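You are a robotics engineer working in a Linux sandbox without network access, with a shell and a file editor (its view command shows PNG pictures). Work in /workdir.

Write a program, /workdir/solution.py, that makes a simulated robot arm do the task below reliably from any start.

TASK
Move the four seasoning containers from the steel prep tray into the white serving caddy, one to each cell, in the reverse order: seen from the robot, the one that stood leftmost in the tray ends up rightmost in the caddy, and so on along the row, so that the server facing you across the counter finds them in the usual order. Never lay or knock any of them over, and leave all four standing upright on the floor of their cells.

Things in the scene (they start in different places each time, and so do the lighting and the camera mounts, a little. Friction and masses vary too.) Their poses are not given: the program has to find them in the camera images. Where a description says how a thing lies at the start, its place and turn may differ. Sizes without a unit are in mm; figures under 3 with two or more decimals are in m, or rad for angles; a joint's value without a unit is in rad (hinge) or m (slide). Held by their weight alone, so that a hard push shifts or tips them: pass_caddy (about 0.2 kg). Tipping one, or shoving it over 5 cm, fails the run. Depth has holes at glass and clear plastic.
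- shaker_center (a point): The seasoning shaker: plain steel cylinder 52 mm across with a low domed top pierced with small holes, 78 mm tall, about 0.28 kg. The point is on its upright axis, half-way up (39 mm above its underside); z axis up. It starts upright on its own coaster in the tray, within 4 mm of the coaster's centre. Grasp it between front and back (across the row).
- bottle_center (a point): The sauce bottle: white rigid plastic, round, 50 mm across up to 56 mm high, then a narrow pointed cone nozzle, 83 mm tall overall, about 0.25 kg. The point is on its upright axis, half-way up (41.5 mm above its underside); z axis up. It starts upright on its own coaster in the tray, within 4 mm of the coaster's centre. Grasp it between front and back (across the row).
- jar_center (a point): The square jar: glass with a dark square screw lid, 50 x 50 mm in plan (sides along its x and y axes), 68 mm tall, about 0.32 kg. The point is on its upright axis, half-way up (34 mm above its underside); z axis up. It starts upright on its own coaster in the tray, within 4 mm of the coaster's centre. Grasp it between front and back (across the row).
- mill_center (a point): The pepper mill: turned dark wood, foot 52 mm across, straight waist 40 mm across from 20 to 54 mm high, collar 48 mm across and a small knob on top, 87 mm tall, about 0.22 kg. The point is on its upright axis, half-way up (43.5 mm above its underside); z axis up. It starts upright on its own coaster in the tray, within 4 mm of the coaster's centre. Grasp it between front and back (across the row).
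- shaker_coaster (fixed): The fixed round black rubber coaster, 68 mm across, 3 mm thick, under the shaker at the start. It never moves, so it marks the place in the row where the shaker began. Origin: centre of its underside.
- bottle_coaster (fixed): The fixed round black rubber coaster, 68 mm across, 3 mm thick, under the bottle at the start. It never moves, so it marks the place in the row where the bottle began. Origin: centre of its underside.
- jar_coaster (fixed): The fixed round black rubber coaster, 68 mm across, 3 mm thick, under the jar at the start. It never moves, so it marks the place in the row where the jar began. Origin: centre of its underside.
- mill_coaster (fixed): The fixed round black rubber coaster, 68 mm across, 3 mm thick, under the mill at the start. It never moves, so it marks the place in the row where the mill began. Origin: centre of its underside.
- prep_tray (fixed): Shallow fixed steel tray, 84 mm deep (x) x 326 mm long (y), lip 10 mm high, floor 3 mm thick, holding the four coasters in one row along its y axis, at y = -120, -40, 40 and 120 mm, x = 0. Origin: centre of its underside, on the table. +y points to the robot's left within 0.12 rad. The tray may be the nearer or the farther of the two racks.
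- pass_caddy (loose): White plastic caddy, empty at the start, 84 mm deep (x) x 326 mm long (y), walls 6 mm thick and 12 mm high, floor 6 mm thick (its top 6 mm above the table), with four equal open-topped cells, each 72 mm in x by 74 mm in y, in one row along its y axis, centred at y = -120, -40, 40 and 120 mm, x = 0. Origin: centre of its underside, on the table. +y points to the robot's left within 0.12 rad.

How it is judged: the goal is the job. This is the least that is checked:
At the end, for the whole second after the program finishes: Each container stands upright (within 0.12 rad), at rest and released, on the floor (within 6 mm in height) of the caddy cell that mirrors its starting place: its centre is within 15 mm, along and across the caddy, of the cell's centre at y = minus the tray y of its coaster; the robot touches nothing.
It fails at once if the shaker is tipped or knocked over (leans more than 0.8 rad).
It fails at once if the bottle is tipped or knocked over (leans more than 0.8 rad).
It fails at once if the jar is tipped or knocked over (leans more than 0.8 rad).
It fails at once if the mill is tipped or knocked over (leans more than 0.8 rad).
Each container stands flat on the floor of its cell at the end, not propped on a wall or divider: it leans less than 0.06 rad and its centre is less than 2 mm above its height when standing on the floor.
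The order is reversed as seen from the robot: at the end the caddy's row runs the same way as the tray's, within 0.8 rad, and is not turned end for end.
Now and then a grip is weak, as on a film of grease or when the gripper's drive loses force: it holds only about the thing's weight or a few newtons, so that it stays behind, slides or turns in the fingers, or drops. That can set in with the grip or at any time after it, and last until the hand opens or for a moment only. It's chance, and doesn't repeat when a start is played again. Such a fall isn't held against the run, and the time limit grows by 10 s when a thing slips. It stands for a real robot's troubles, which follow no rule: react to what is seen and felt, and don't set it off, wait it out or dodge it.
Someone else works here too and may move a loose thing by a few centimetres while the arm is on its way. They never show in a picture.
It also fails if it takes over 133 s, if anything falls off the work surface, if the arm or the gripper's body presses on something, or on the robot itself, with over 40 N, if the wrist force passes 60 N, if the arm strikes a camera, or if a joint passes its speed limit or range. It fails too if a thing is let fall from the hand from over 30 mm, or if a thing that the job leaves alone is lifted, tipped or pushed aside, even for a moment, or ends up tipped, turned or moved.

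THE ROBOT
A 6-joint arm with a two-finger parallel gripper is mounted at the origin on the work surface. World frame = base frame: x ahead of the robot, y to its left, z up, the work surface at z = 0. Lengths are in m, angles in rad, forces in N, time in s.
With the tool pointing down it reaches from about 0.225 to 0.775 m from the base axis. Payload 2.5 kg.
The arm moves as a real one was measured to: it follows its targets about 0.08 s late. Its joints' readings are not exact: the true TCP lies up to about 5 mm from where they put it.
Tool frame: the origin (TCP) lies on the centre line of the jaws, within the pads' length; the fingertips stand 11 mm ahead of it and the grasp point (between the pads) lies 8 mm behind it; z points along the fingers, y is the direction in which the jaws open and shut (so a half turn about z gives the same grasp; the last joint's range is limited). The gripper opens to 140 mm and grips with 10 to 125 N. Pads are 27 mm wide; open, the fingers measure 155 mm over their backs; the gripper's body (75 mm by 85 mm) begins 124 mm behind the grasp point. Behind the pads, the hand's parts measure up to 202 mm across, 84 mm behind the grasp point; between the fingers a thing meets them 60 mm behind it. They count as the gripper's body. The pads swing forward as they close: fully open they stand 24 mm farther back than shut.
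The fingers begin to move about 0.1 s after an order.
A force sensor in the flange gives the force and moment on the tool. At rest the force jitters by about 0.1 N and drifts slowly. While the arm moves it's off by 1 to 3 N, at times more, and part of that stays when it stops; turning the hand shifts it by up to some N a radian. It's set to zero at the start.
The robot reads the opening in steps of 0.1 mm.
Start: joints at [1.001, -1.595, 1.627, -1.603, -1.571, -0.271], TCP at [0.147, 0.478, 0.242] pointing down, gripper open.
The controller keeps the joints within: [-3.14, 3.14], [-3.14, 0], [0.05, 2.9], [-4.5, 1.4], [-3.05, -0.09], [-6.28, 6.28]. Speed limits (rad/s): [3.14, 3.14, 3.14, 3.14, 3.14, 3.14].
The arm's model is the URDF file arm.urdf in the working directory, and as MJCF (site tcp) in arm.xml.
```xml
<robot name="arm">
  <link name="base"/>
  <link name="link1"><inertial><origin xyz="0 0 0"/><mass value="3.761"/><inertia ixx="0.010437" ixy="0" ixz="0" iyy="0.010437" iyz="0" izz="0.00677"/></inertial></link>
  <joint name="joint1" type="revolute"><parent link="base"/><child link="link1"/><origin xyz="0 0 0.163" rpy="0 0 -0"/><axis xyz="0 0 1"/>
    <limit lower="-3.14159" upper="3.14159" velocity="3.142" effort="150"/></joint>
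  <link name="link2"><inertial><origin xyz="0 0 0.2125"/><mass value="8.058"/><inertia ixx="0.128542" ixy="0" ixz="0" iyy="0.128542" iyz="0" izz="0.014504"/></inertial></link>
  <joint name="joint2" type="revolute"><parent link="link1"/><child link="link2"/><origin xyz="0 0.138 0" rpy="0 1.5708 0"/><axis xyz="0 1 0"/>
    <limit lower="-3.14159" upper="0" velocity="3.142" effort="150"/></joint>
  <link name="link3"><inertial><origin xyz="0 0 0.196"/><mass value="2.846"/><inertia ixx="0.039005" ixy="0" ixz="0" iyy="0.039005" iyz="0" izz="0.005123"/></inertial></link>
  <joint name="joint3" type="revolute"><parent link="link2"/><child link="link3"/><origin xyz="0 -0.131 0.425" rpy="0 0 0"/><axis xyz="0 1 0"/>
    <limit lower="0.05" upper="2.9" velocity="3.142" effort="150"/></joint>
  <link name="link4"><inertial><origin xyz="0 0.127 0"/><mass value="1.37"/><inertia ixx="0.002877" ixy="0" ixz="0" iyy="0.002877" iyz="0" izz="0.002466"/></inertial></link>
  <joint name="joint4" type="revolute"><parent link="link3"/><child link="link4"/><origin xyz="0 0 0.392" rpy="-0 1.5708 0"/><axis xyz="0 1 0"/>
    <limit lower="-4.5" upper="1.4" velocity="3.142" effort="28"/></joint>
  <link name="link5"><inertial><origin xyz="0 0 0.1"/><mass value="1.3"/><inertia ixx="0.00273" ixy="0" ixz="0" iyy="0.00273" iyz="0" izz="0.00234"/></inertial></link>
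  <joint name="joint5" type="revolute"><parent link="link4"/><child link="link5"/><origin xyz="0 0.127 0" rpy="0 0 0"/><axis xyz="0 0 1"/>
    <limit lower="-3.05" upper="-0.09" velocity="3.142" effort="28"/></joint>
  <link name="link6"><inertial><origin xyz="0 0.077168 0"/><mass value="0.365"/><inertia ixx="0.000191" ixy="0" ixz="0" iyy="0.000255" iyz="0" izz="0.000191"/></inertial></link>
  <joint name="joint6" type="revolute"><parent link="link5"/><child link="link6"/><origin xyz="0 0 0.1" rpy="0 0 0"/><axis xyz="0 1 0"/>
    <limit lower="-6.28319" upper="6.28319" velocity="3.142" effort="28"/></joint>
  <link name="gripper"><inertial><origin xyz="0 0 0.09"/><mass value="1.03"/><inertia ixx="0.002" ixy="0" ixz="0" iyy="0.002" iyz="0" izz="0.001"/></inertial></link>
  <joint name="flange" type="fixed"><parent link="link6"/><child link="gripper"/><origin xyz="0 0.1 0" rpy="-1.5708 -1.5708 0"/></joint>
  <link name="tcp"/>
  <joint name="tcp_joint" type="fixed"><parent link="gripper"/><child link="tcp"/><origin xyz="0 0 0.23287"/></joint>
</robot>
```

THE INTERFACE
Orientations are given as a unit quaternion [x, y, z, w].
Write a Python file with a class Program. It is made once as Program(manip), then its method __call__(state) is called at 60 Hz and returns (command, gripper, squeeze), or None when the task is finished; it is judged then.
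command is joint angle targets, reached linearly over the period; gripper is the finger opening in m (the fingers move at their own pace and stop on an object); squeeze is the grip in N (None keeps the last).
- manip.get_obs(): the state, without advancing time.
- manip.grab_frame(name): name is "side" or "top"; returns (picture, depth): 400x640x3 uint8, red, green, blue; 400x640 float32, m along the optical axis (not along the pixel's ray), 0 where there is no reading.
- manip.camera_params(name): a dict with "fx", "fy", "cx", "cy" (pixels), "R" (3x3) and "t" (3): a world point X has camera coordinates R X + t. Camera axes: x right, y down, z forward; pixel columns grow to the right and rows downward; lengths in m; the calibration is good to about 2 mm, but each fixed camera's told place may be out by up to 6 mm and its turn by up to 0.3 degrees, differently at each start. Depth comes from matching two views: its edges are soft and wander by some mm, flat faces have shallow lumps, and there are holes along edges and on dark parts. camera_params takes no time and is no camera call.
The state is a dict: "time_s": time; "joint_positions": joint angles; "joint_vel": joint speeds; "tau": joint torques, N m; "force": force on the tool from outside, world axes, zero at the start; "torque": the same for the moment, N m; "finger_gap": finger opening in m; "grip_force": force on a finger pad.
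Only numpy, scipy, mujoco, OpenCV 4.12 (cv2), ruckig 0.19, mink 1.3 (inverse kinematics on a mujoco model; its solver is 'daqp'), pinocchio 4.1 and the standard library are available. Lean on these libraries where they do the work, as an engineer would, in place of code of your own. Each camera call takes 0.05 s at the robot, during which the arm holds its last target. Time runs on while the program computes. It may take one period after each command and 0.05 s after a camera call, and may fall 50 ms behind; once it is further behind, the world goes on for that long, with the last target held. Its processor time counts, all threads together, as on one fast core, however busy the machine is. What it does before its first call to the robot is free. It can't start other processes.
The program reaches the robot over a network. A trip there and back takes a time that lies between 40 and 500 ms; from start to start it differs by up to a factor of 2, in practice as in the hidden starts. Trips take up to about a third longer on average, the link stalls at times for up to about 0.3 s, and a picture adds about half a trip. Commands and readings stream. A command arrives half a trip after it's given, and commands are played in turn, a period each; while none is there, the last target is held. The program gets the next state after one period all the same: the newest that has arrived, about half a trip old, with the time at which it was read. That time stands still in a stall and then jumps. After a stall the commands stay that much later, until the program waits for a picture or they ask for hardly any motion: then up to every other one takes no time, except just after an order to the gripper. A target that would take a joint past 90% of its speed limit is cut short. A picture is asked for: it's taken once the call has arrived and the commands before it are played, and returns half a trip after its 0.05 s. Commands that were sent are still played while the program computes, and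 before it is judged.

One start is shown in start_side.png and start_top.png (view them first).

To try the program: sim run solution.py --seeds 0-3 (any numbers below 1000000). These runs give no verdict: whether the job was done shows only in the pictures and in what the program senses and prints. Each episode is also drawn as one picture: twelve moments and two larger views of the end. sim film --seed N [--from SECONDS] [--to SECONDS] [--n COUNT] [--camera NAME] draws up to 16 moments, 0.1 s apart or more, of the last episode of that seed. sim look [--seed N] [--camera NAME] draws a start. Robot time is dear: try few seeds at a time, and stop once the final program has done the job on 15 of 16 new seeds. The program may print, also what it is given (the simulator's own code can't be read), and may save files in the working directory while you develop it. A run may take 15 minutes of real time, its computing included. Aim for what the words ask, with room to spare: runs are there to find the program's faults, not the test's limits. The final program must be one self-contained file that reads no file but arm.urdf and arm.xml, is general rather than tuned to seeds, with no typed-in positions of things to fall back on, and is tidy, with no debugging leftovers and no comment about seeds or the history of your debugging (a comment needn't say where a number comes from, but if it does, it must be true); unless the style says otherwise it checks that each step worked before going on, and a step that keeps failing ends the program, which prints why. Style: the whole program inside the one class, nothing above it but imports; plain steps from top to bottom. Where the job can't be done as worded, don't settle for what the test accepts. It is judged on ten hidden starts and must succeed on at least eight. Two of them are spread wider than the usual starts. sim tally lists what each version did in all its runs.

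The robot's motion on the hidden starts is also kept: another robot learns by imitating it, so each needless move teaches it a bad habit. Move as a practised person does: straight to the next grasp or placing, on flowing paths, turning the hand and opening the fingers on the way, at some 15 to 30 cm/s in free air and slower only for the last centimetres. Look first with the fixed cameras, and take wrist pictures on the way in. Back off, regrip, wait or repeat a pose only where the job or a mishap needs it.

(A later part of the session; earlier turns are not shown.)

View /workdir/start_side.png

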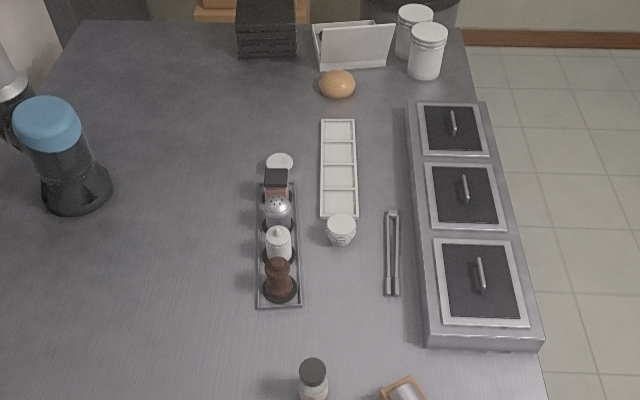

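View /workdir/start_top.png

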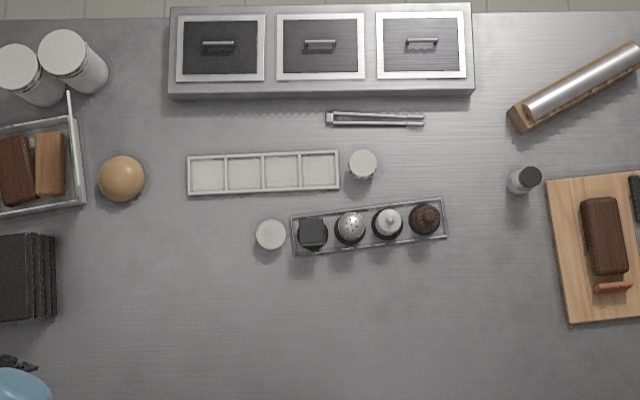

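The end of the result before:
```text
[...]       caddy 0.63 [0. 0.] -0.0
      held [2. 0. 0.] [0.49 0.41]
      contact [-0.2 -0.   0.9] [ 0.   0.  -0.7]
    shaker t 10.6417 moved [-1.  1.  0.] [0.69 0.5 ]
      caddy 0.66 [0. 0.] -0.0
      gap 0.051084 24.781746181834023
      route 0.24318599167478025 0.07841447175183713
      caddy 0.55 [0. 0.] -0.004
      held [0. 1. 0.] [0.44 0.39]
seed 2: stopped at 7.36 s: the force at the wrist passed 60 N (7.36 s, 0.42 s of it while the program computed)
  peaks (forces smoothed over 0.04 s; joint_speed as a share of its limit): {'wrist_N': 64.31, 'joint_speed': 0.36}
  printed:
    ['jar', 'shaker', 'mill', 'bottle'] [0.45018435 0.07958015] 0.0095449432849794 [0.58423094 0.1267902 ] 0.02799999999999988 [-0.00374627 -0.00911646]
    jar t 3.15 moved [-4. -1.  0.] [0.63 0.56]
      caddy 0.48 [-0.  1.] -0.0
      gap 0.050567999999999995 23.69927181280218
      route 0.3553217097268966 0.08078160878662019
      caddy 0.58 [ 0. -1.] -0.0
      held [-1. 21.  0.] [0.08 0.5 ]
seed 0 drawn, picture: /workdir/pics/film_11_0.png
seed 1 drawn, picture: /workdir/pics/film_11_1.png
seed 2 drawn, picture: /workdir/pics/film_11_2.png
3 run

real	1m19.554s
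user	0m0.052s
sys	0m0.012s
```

```bash
cd /workdir; ls data; cat > pl.py <<'E'
import pickle,sys,numpy as np,cv2,mujoco
m=mujoco.MjModel.from_xml_path('arm.xml'); dd=mujoco.MjData(m)
def fk(q):
    dd.qpos[:]=q; mujoco.mj_kinematics(m,dd); return dd.site_xpos[0].copy()
def load(n): return pickle.load(open(f'data/log_{n}.pkl','rb'))
if __name__=='__main__':
    import matplotlib; matplotlib.use('Agg'); import matplotlib.pyplot as plt
    L=load(sys.argv[1]); S=L['st']
    if len(sys.argv)>2: S=[s for s in S if float(sys.argv[2])<s[0]['time_s']<float(sys.argv[3])]
    t=[s[0]['time_s'] for s in S]
    f,a=plt.subplots(5,1,figsize=(17,13),sharex=True)
    a[0].plot(t,[fk(s[0]['joint_positions'])[2] for s in S],t,[s[2][2] for s in S]); a[0].set_ylim(0.02,.16)
    a[1].plot(t,[s[0]['force'] for s in S]); a[1].set_ylim(-8,10)
    a[2].plot(t,[s[0]['torque'] for s in S]); a[2].set_ylim(-1,1)
    a[3].plot(t,[s[0]['finger_gap']*1000 for s in S],t,[s[0]['grip_force'] for s in S]);a[3].set_ylim(0,95)
    a[4].plot(t[1:],np.linalg.norm(np.diff([s[2] for s in S],axis=0),axis=1)*60)
    for x in a: x.grid()
    plt.tight_layout(); plt.savefig('p.png',dpi=90)
E
python3 pl.py 402030
python3 - <<'E'
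from pl import *
L=load('402030')
F=[f for f in L['frames'] if f[0]=='side'][1:]
a=np.vstack([np.hstack([f[3][0][10:290,200:430,::-1] for f in F[i:i+4]]) for i in (0,4)])
cv2.imwrite('m.png',cv2.resize(a,None,fx=2,fy=2,interpolation=cv2.INTER_CUBIC))
E
```

View /workdir/m.png

View /workdir/pics/film_11_0.png

View /workdir/pics/film_11_2.png

```text
cap_1799215879126289221.pkl
cap_1799215879497467701.pkl
cap_1799215879854848141.pkl
cap_1799215880514666155.pkl
cap_1799215885902712925.pkl
cap_1799215886807250277.pkl
cap_1799215887000621994.pkl
cap_1799215889902835099.pkl
log_402030.pkl
Traceback (most recent call last):
  File "/workdir/pl.py", line 7, in <module>
    import matplotlib; matplotlib.use('Agg'); import matplotlib.pyplot as plt
    ^^^^^^^^^^^^^^^^^
ModuleNotFoundError: No module named 'matplotlib'
```

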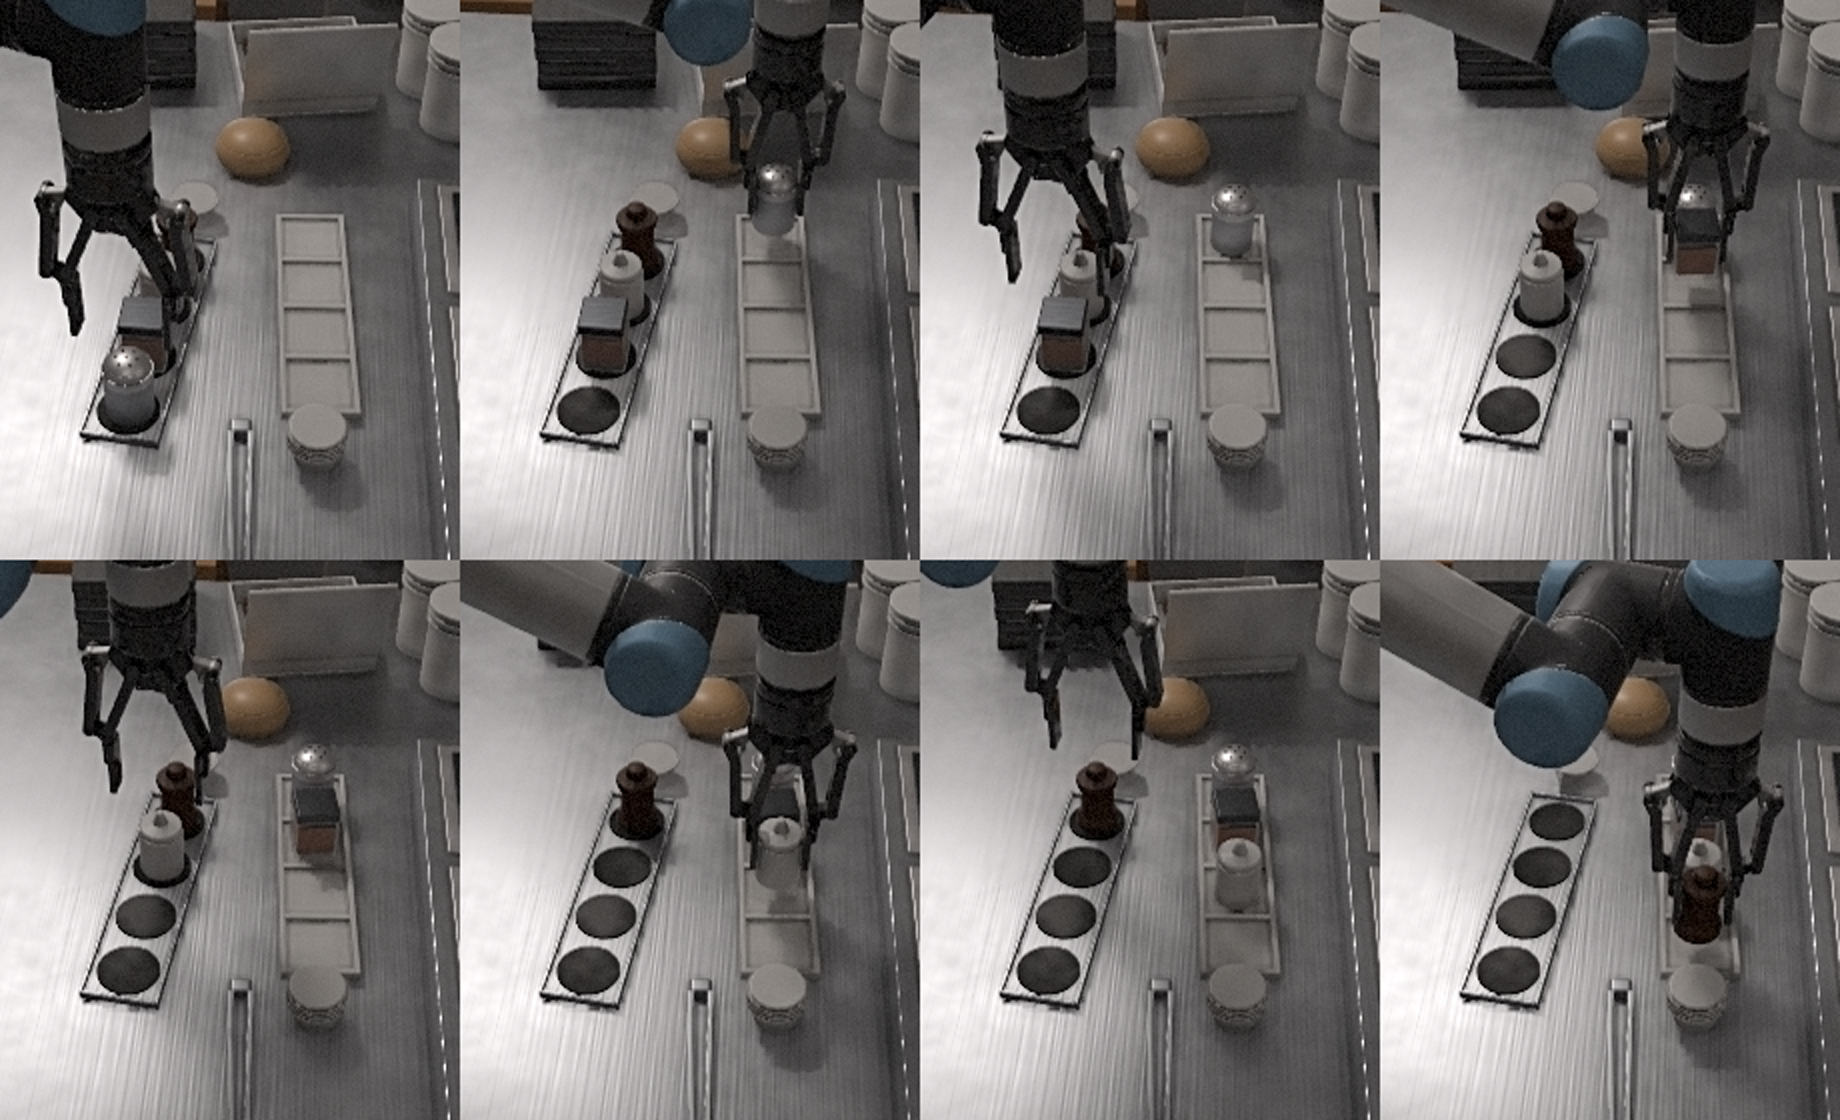

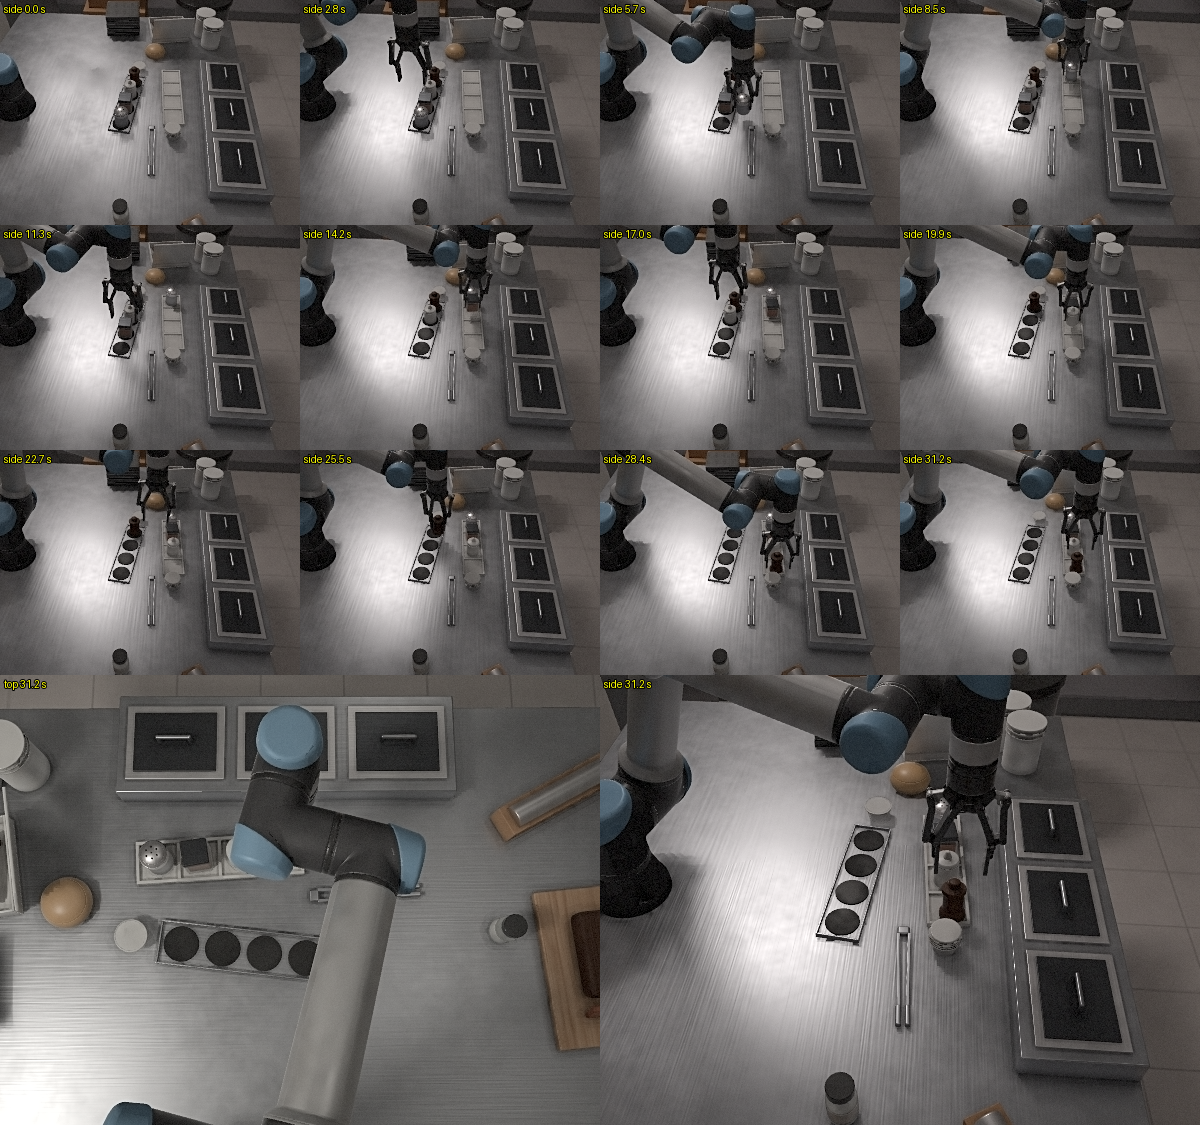

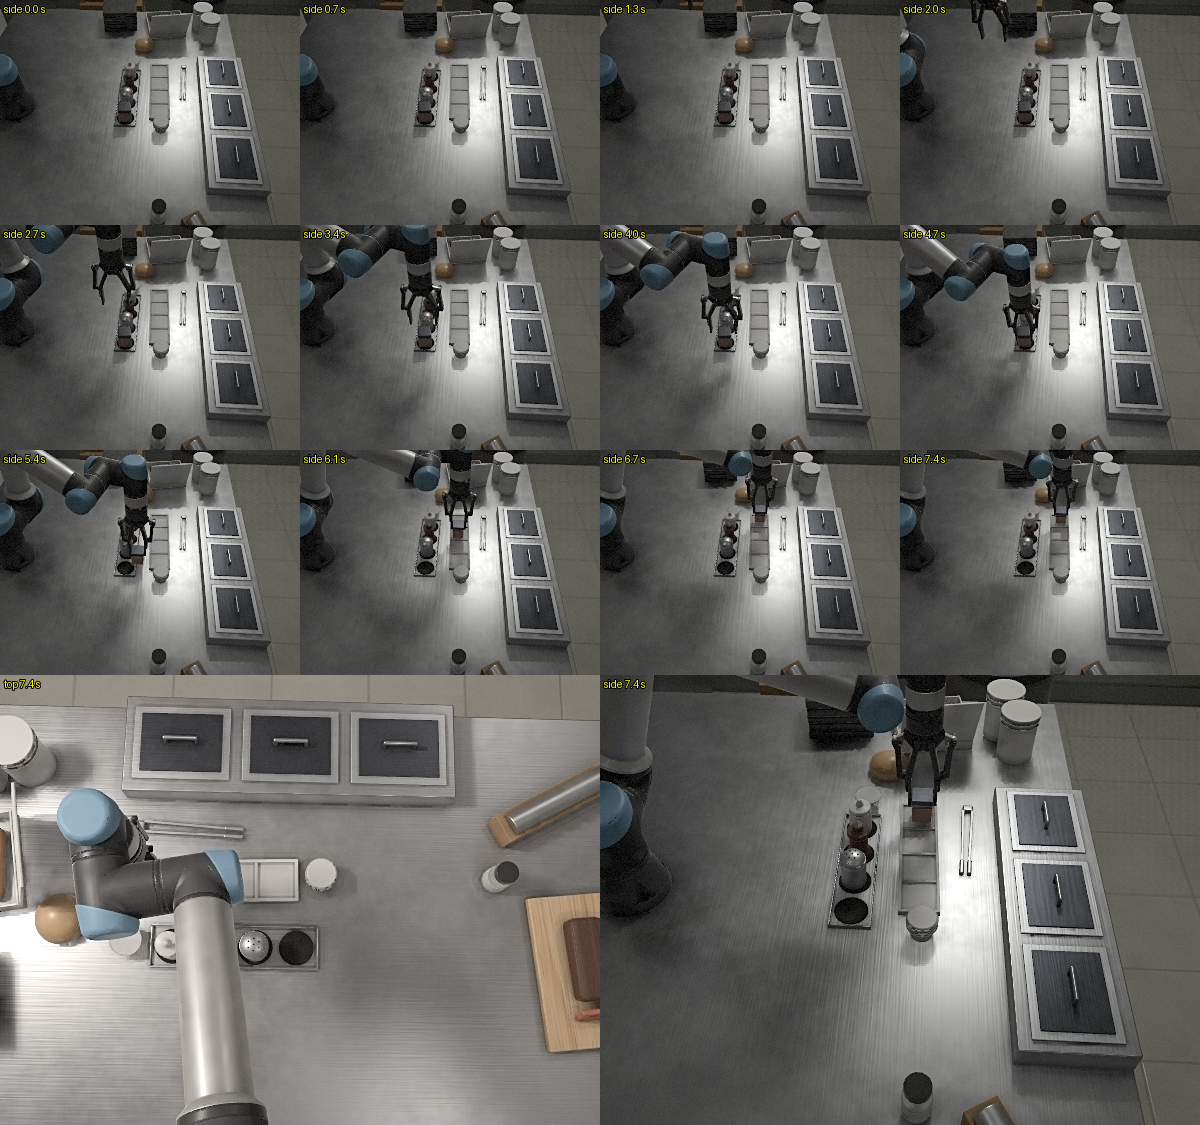

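```bash
cd /workdir; cat > pl.py <<'E'
import pickle,sys,numpy as np,cv2,mujoco
m=mujoco.MjModel.from_xml_path('arm.xml'); dd=mujoco.MjData(m)
def fk(q):
    dd.qpos[:]=q; mujoco.mj_kinematics(m,dd); return dd.site_xpos[0].copy()
def load(n):
    f=open(f'data/log_{n}.pkl','rb'); L=pickle.load(f)
    while True:
        try: k,v=pickle.load(f); L[k].append(v)
        except Exception: return L
if __name__=='__main__':
    L=load(sys.argv[1]); S=L['st']
    if len(sys.argv)>2: S=[s for s in S if float(sys.argv[2])<s[0]['time_s']<float(sys.argv[3])]
    t=np.array([s[0]['time_s'] for s in S]); W,H=1700,250
    def panel(name,Y,lo,hi,st):
        im=np.full((H,W,3),255,'u1'); Y=np.array(Y).reshape(len(t),-1)
        X=lambda t:(40+(t-S[0][0]['time_s'])/(S[-1][0]['time_s']-S[0][0]['time_s'])*(W-50)); Z=lambda y:H-5-(np.clip(y,lo,hi)-lo)/(hi-lo)*(H-10)
        for y in np.arange(lo,hi+1e-9,st): cv2.line(im,(40,int(Z(y))),(W,int(Z(y))),(220,)*3); cv2.putText(im,'%g'%round(y,3),(0,int(Z(y))),0,.4,(0,0,0))
        for x in np.arange(np.ceil(t[0]),t[-1],1 if t[-1]-t[0]>8 else .25): cv2.line(im,(int(X(x)),0),(int(X(x)),H),(220,)*3); cv2.putText(im,'%g'%x,(int(X(x)),H-2),0,.4,(0,0,0))
        for y,c in zip(Y.T,((0,0,255),(0,160,0),(255,0,0))): cv2.polylines(im,[np.c_[X(t),Z(y)].astype('i4')],0,c,1,cv2.LINE_AA)
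        cv2.putText(im,name,(60,15),0,.5,(0,0,0)); return im
    g=lambda k:[s[0][k] for s in S]
    p=np.array([fk(q) for q in g('joint_positions')])
    cv2.imwrite('p.png',np.vstack([panel('z',np.c_[p[:,2],[s[2][2] for s in S]]*1000,20,160,20),panel('F',g('force'),-8,10,2),panel('T',g('torque'),-.6,.6,.2),panel('gap,grip',np.c_[np.array(g('finger_gap'))*1000,g('grip_force')],0,90,10),panel('v',np.r_[0,np.linalg.norm(np.diff([s[2] for s in S],axis=0),axis=1)*60],0,.4,.1)]))
E
python3 pl.py 402030
cat > wrap.txt <<'E'

import pickle as _pk
_Base = Program
class _M:
    def __init__(s, m):
        s.m=m; s.n=0; s.f=None
    def w(s,k,v):
        if s.f is None:
            cam={c:s.m.camera_params(c) for c in ('top','side')}
            n='%06d'%(abs(cam['top']['t'][0])*1e7); print('LOG',n)
            s.f=open('/workdir/data/log_%s.pkl'%n,'wb',buffering=0); _pk.dump({'cam':cam,'frames':[],'st':[]},s.f)
        s.f.write(_pk.dumps((k,v)))
    def get_obs(s): return s.m.get_obs()
    def camera_params(s,n): return s.m.camera_params(n)
    def grab_frame(s,n):
        f=s.m.grab_frame(n); s.w('frames',(n,s.n,s.m.get_obs(),f)); return f
class Program(_Base):
    def __init__(s,m):
        s._m=_M(m); _Base.__init__(s,s._m)
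    def __call__(s,st):
        r=_Base.__call__(s,st)
        s._m.w('st',(st,r,s.pos.copy())); s._m.n+=1
        return r
E
sim film --seed 1 --from 12.4 --to 14.2 --n 12 --camera side; sim film --seed 2 --from 4.6 --to 7.3 --n 16 --camera side
```

View /workdir/p.png

```text
picture: /workdir/pics/part_0_1.png
picture: /workdir/pics/part_1_2.png
```

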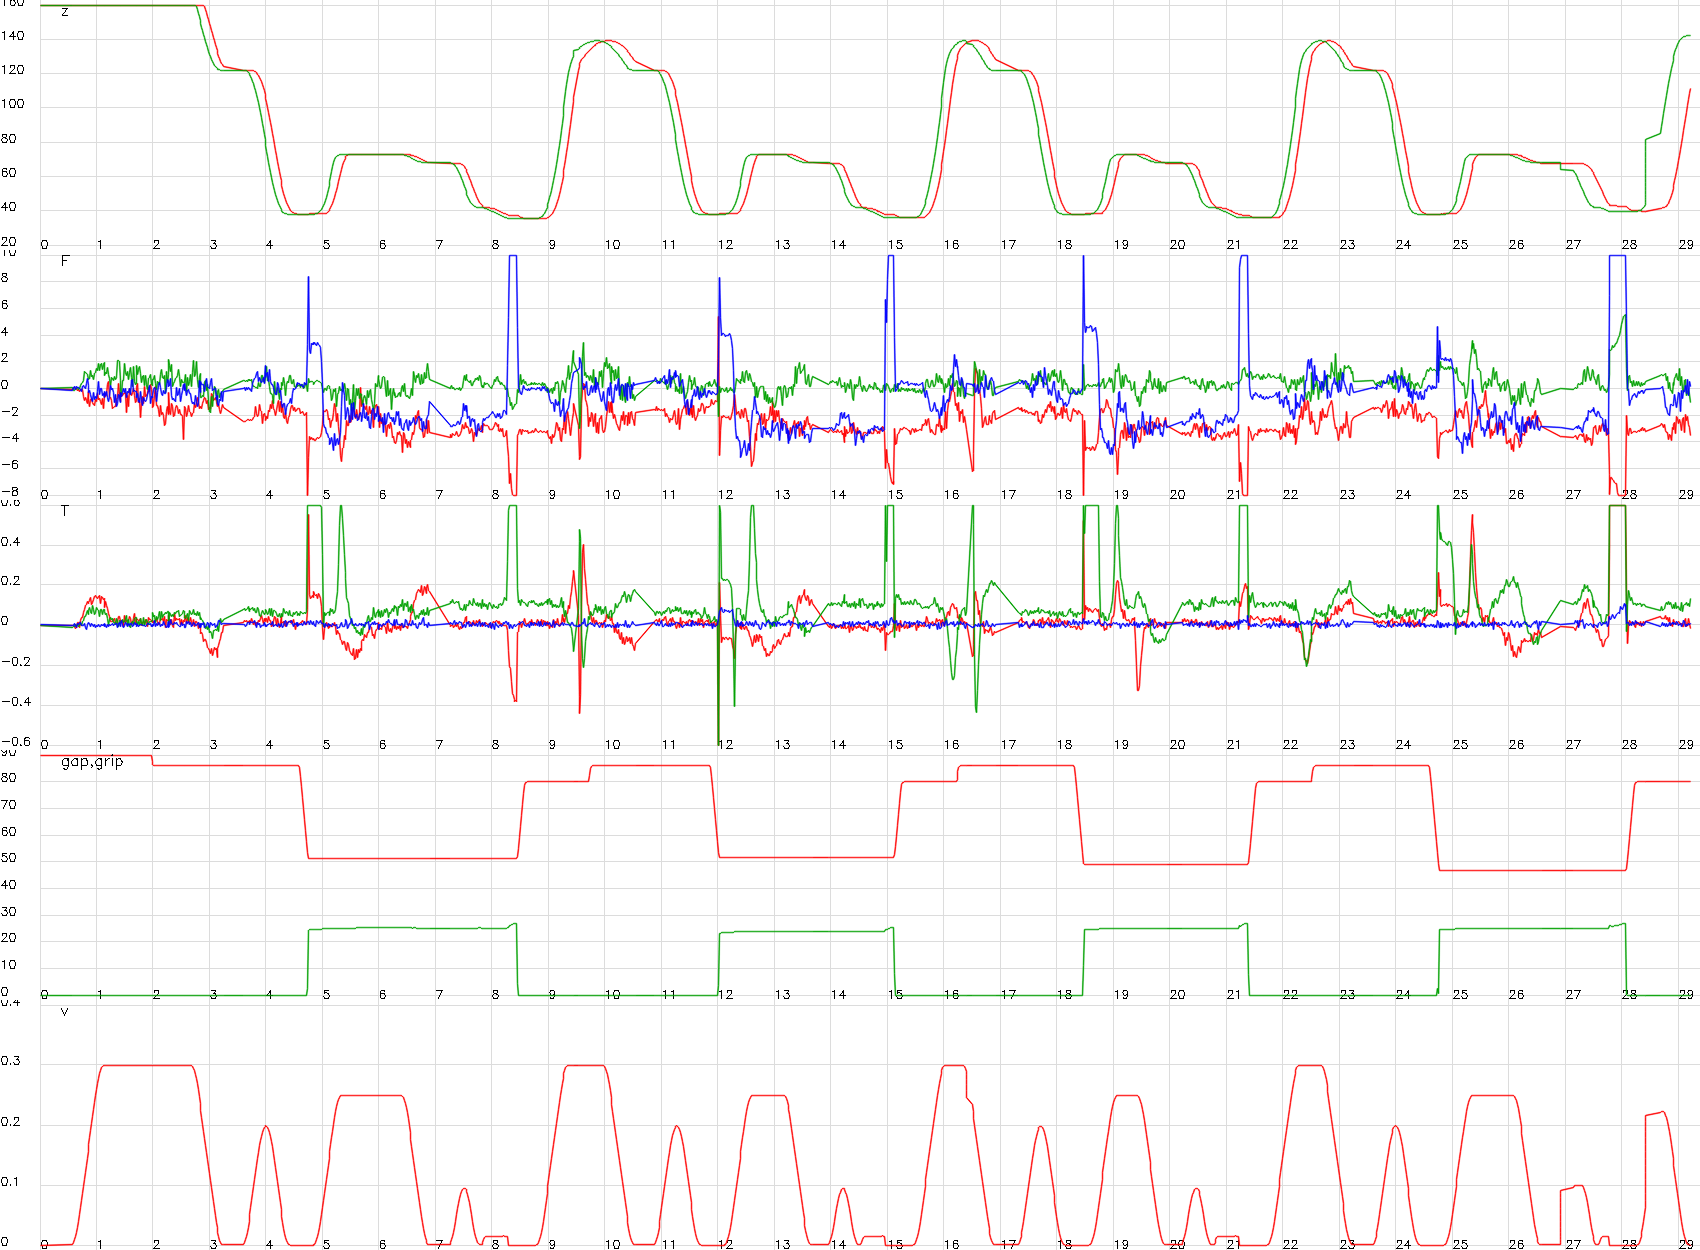

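View /workdir/pics/part_0_1.png

View /workdir/pics/part_1_2.png

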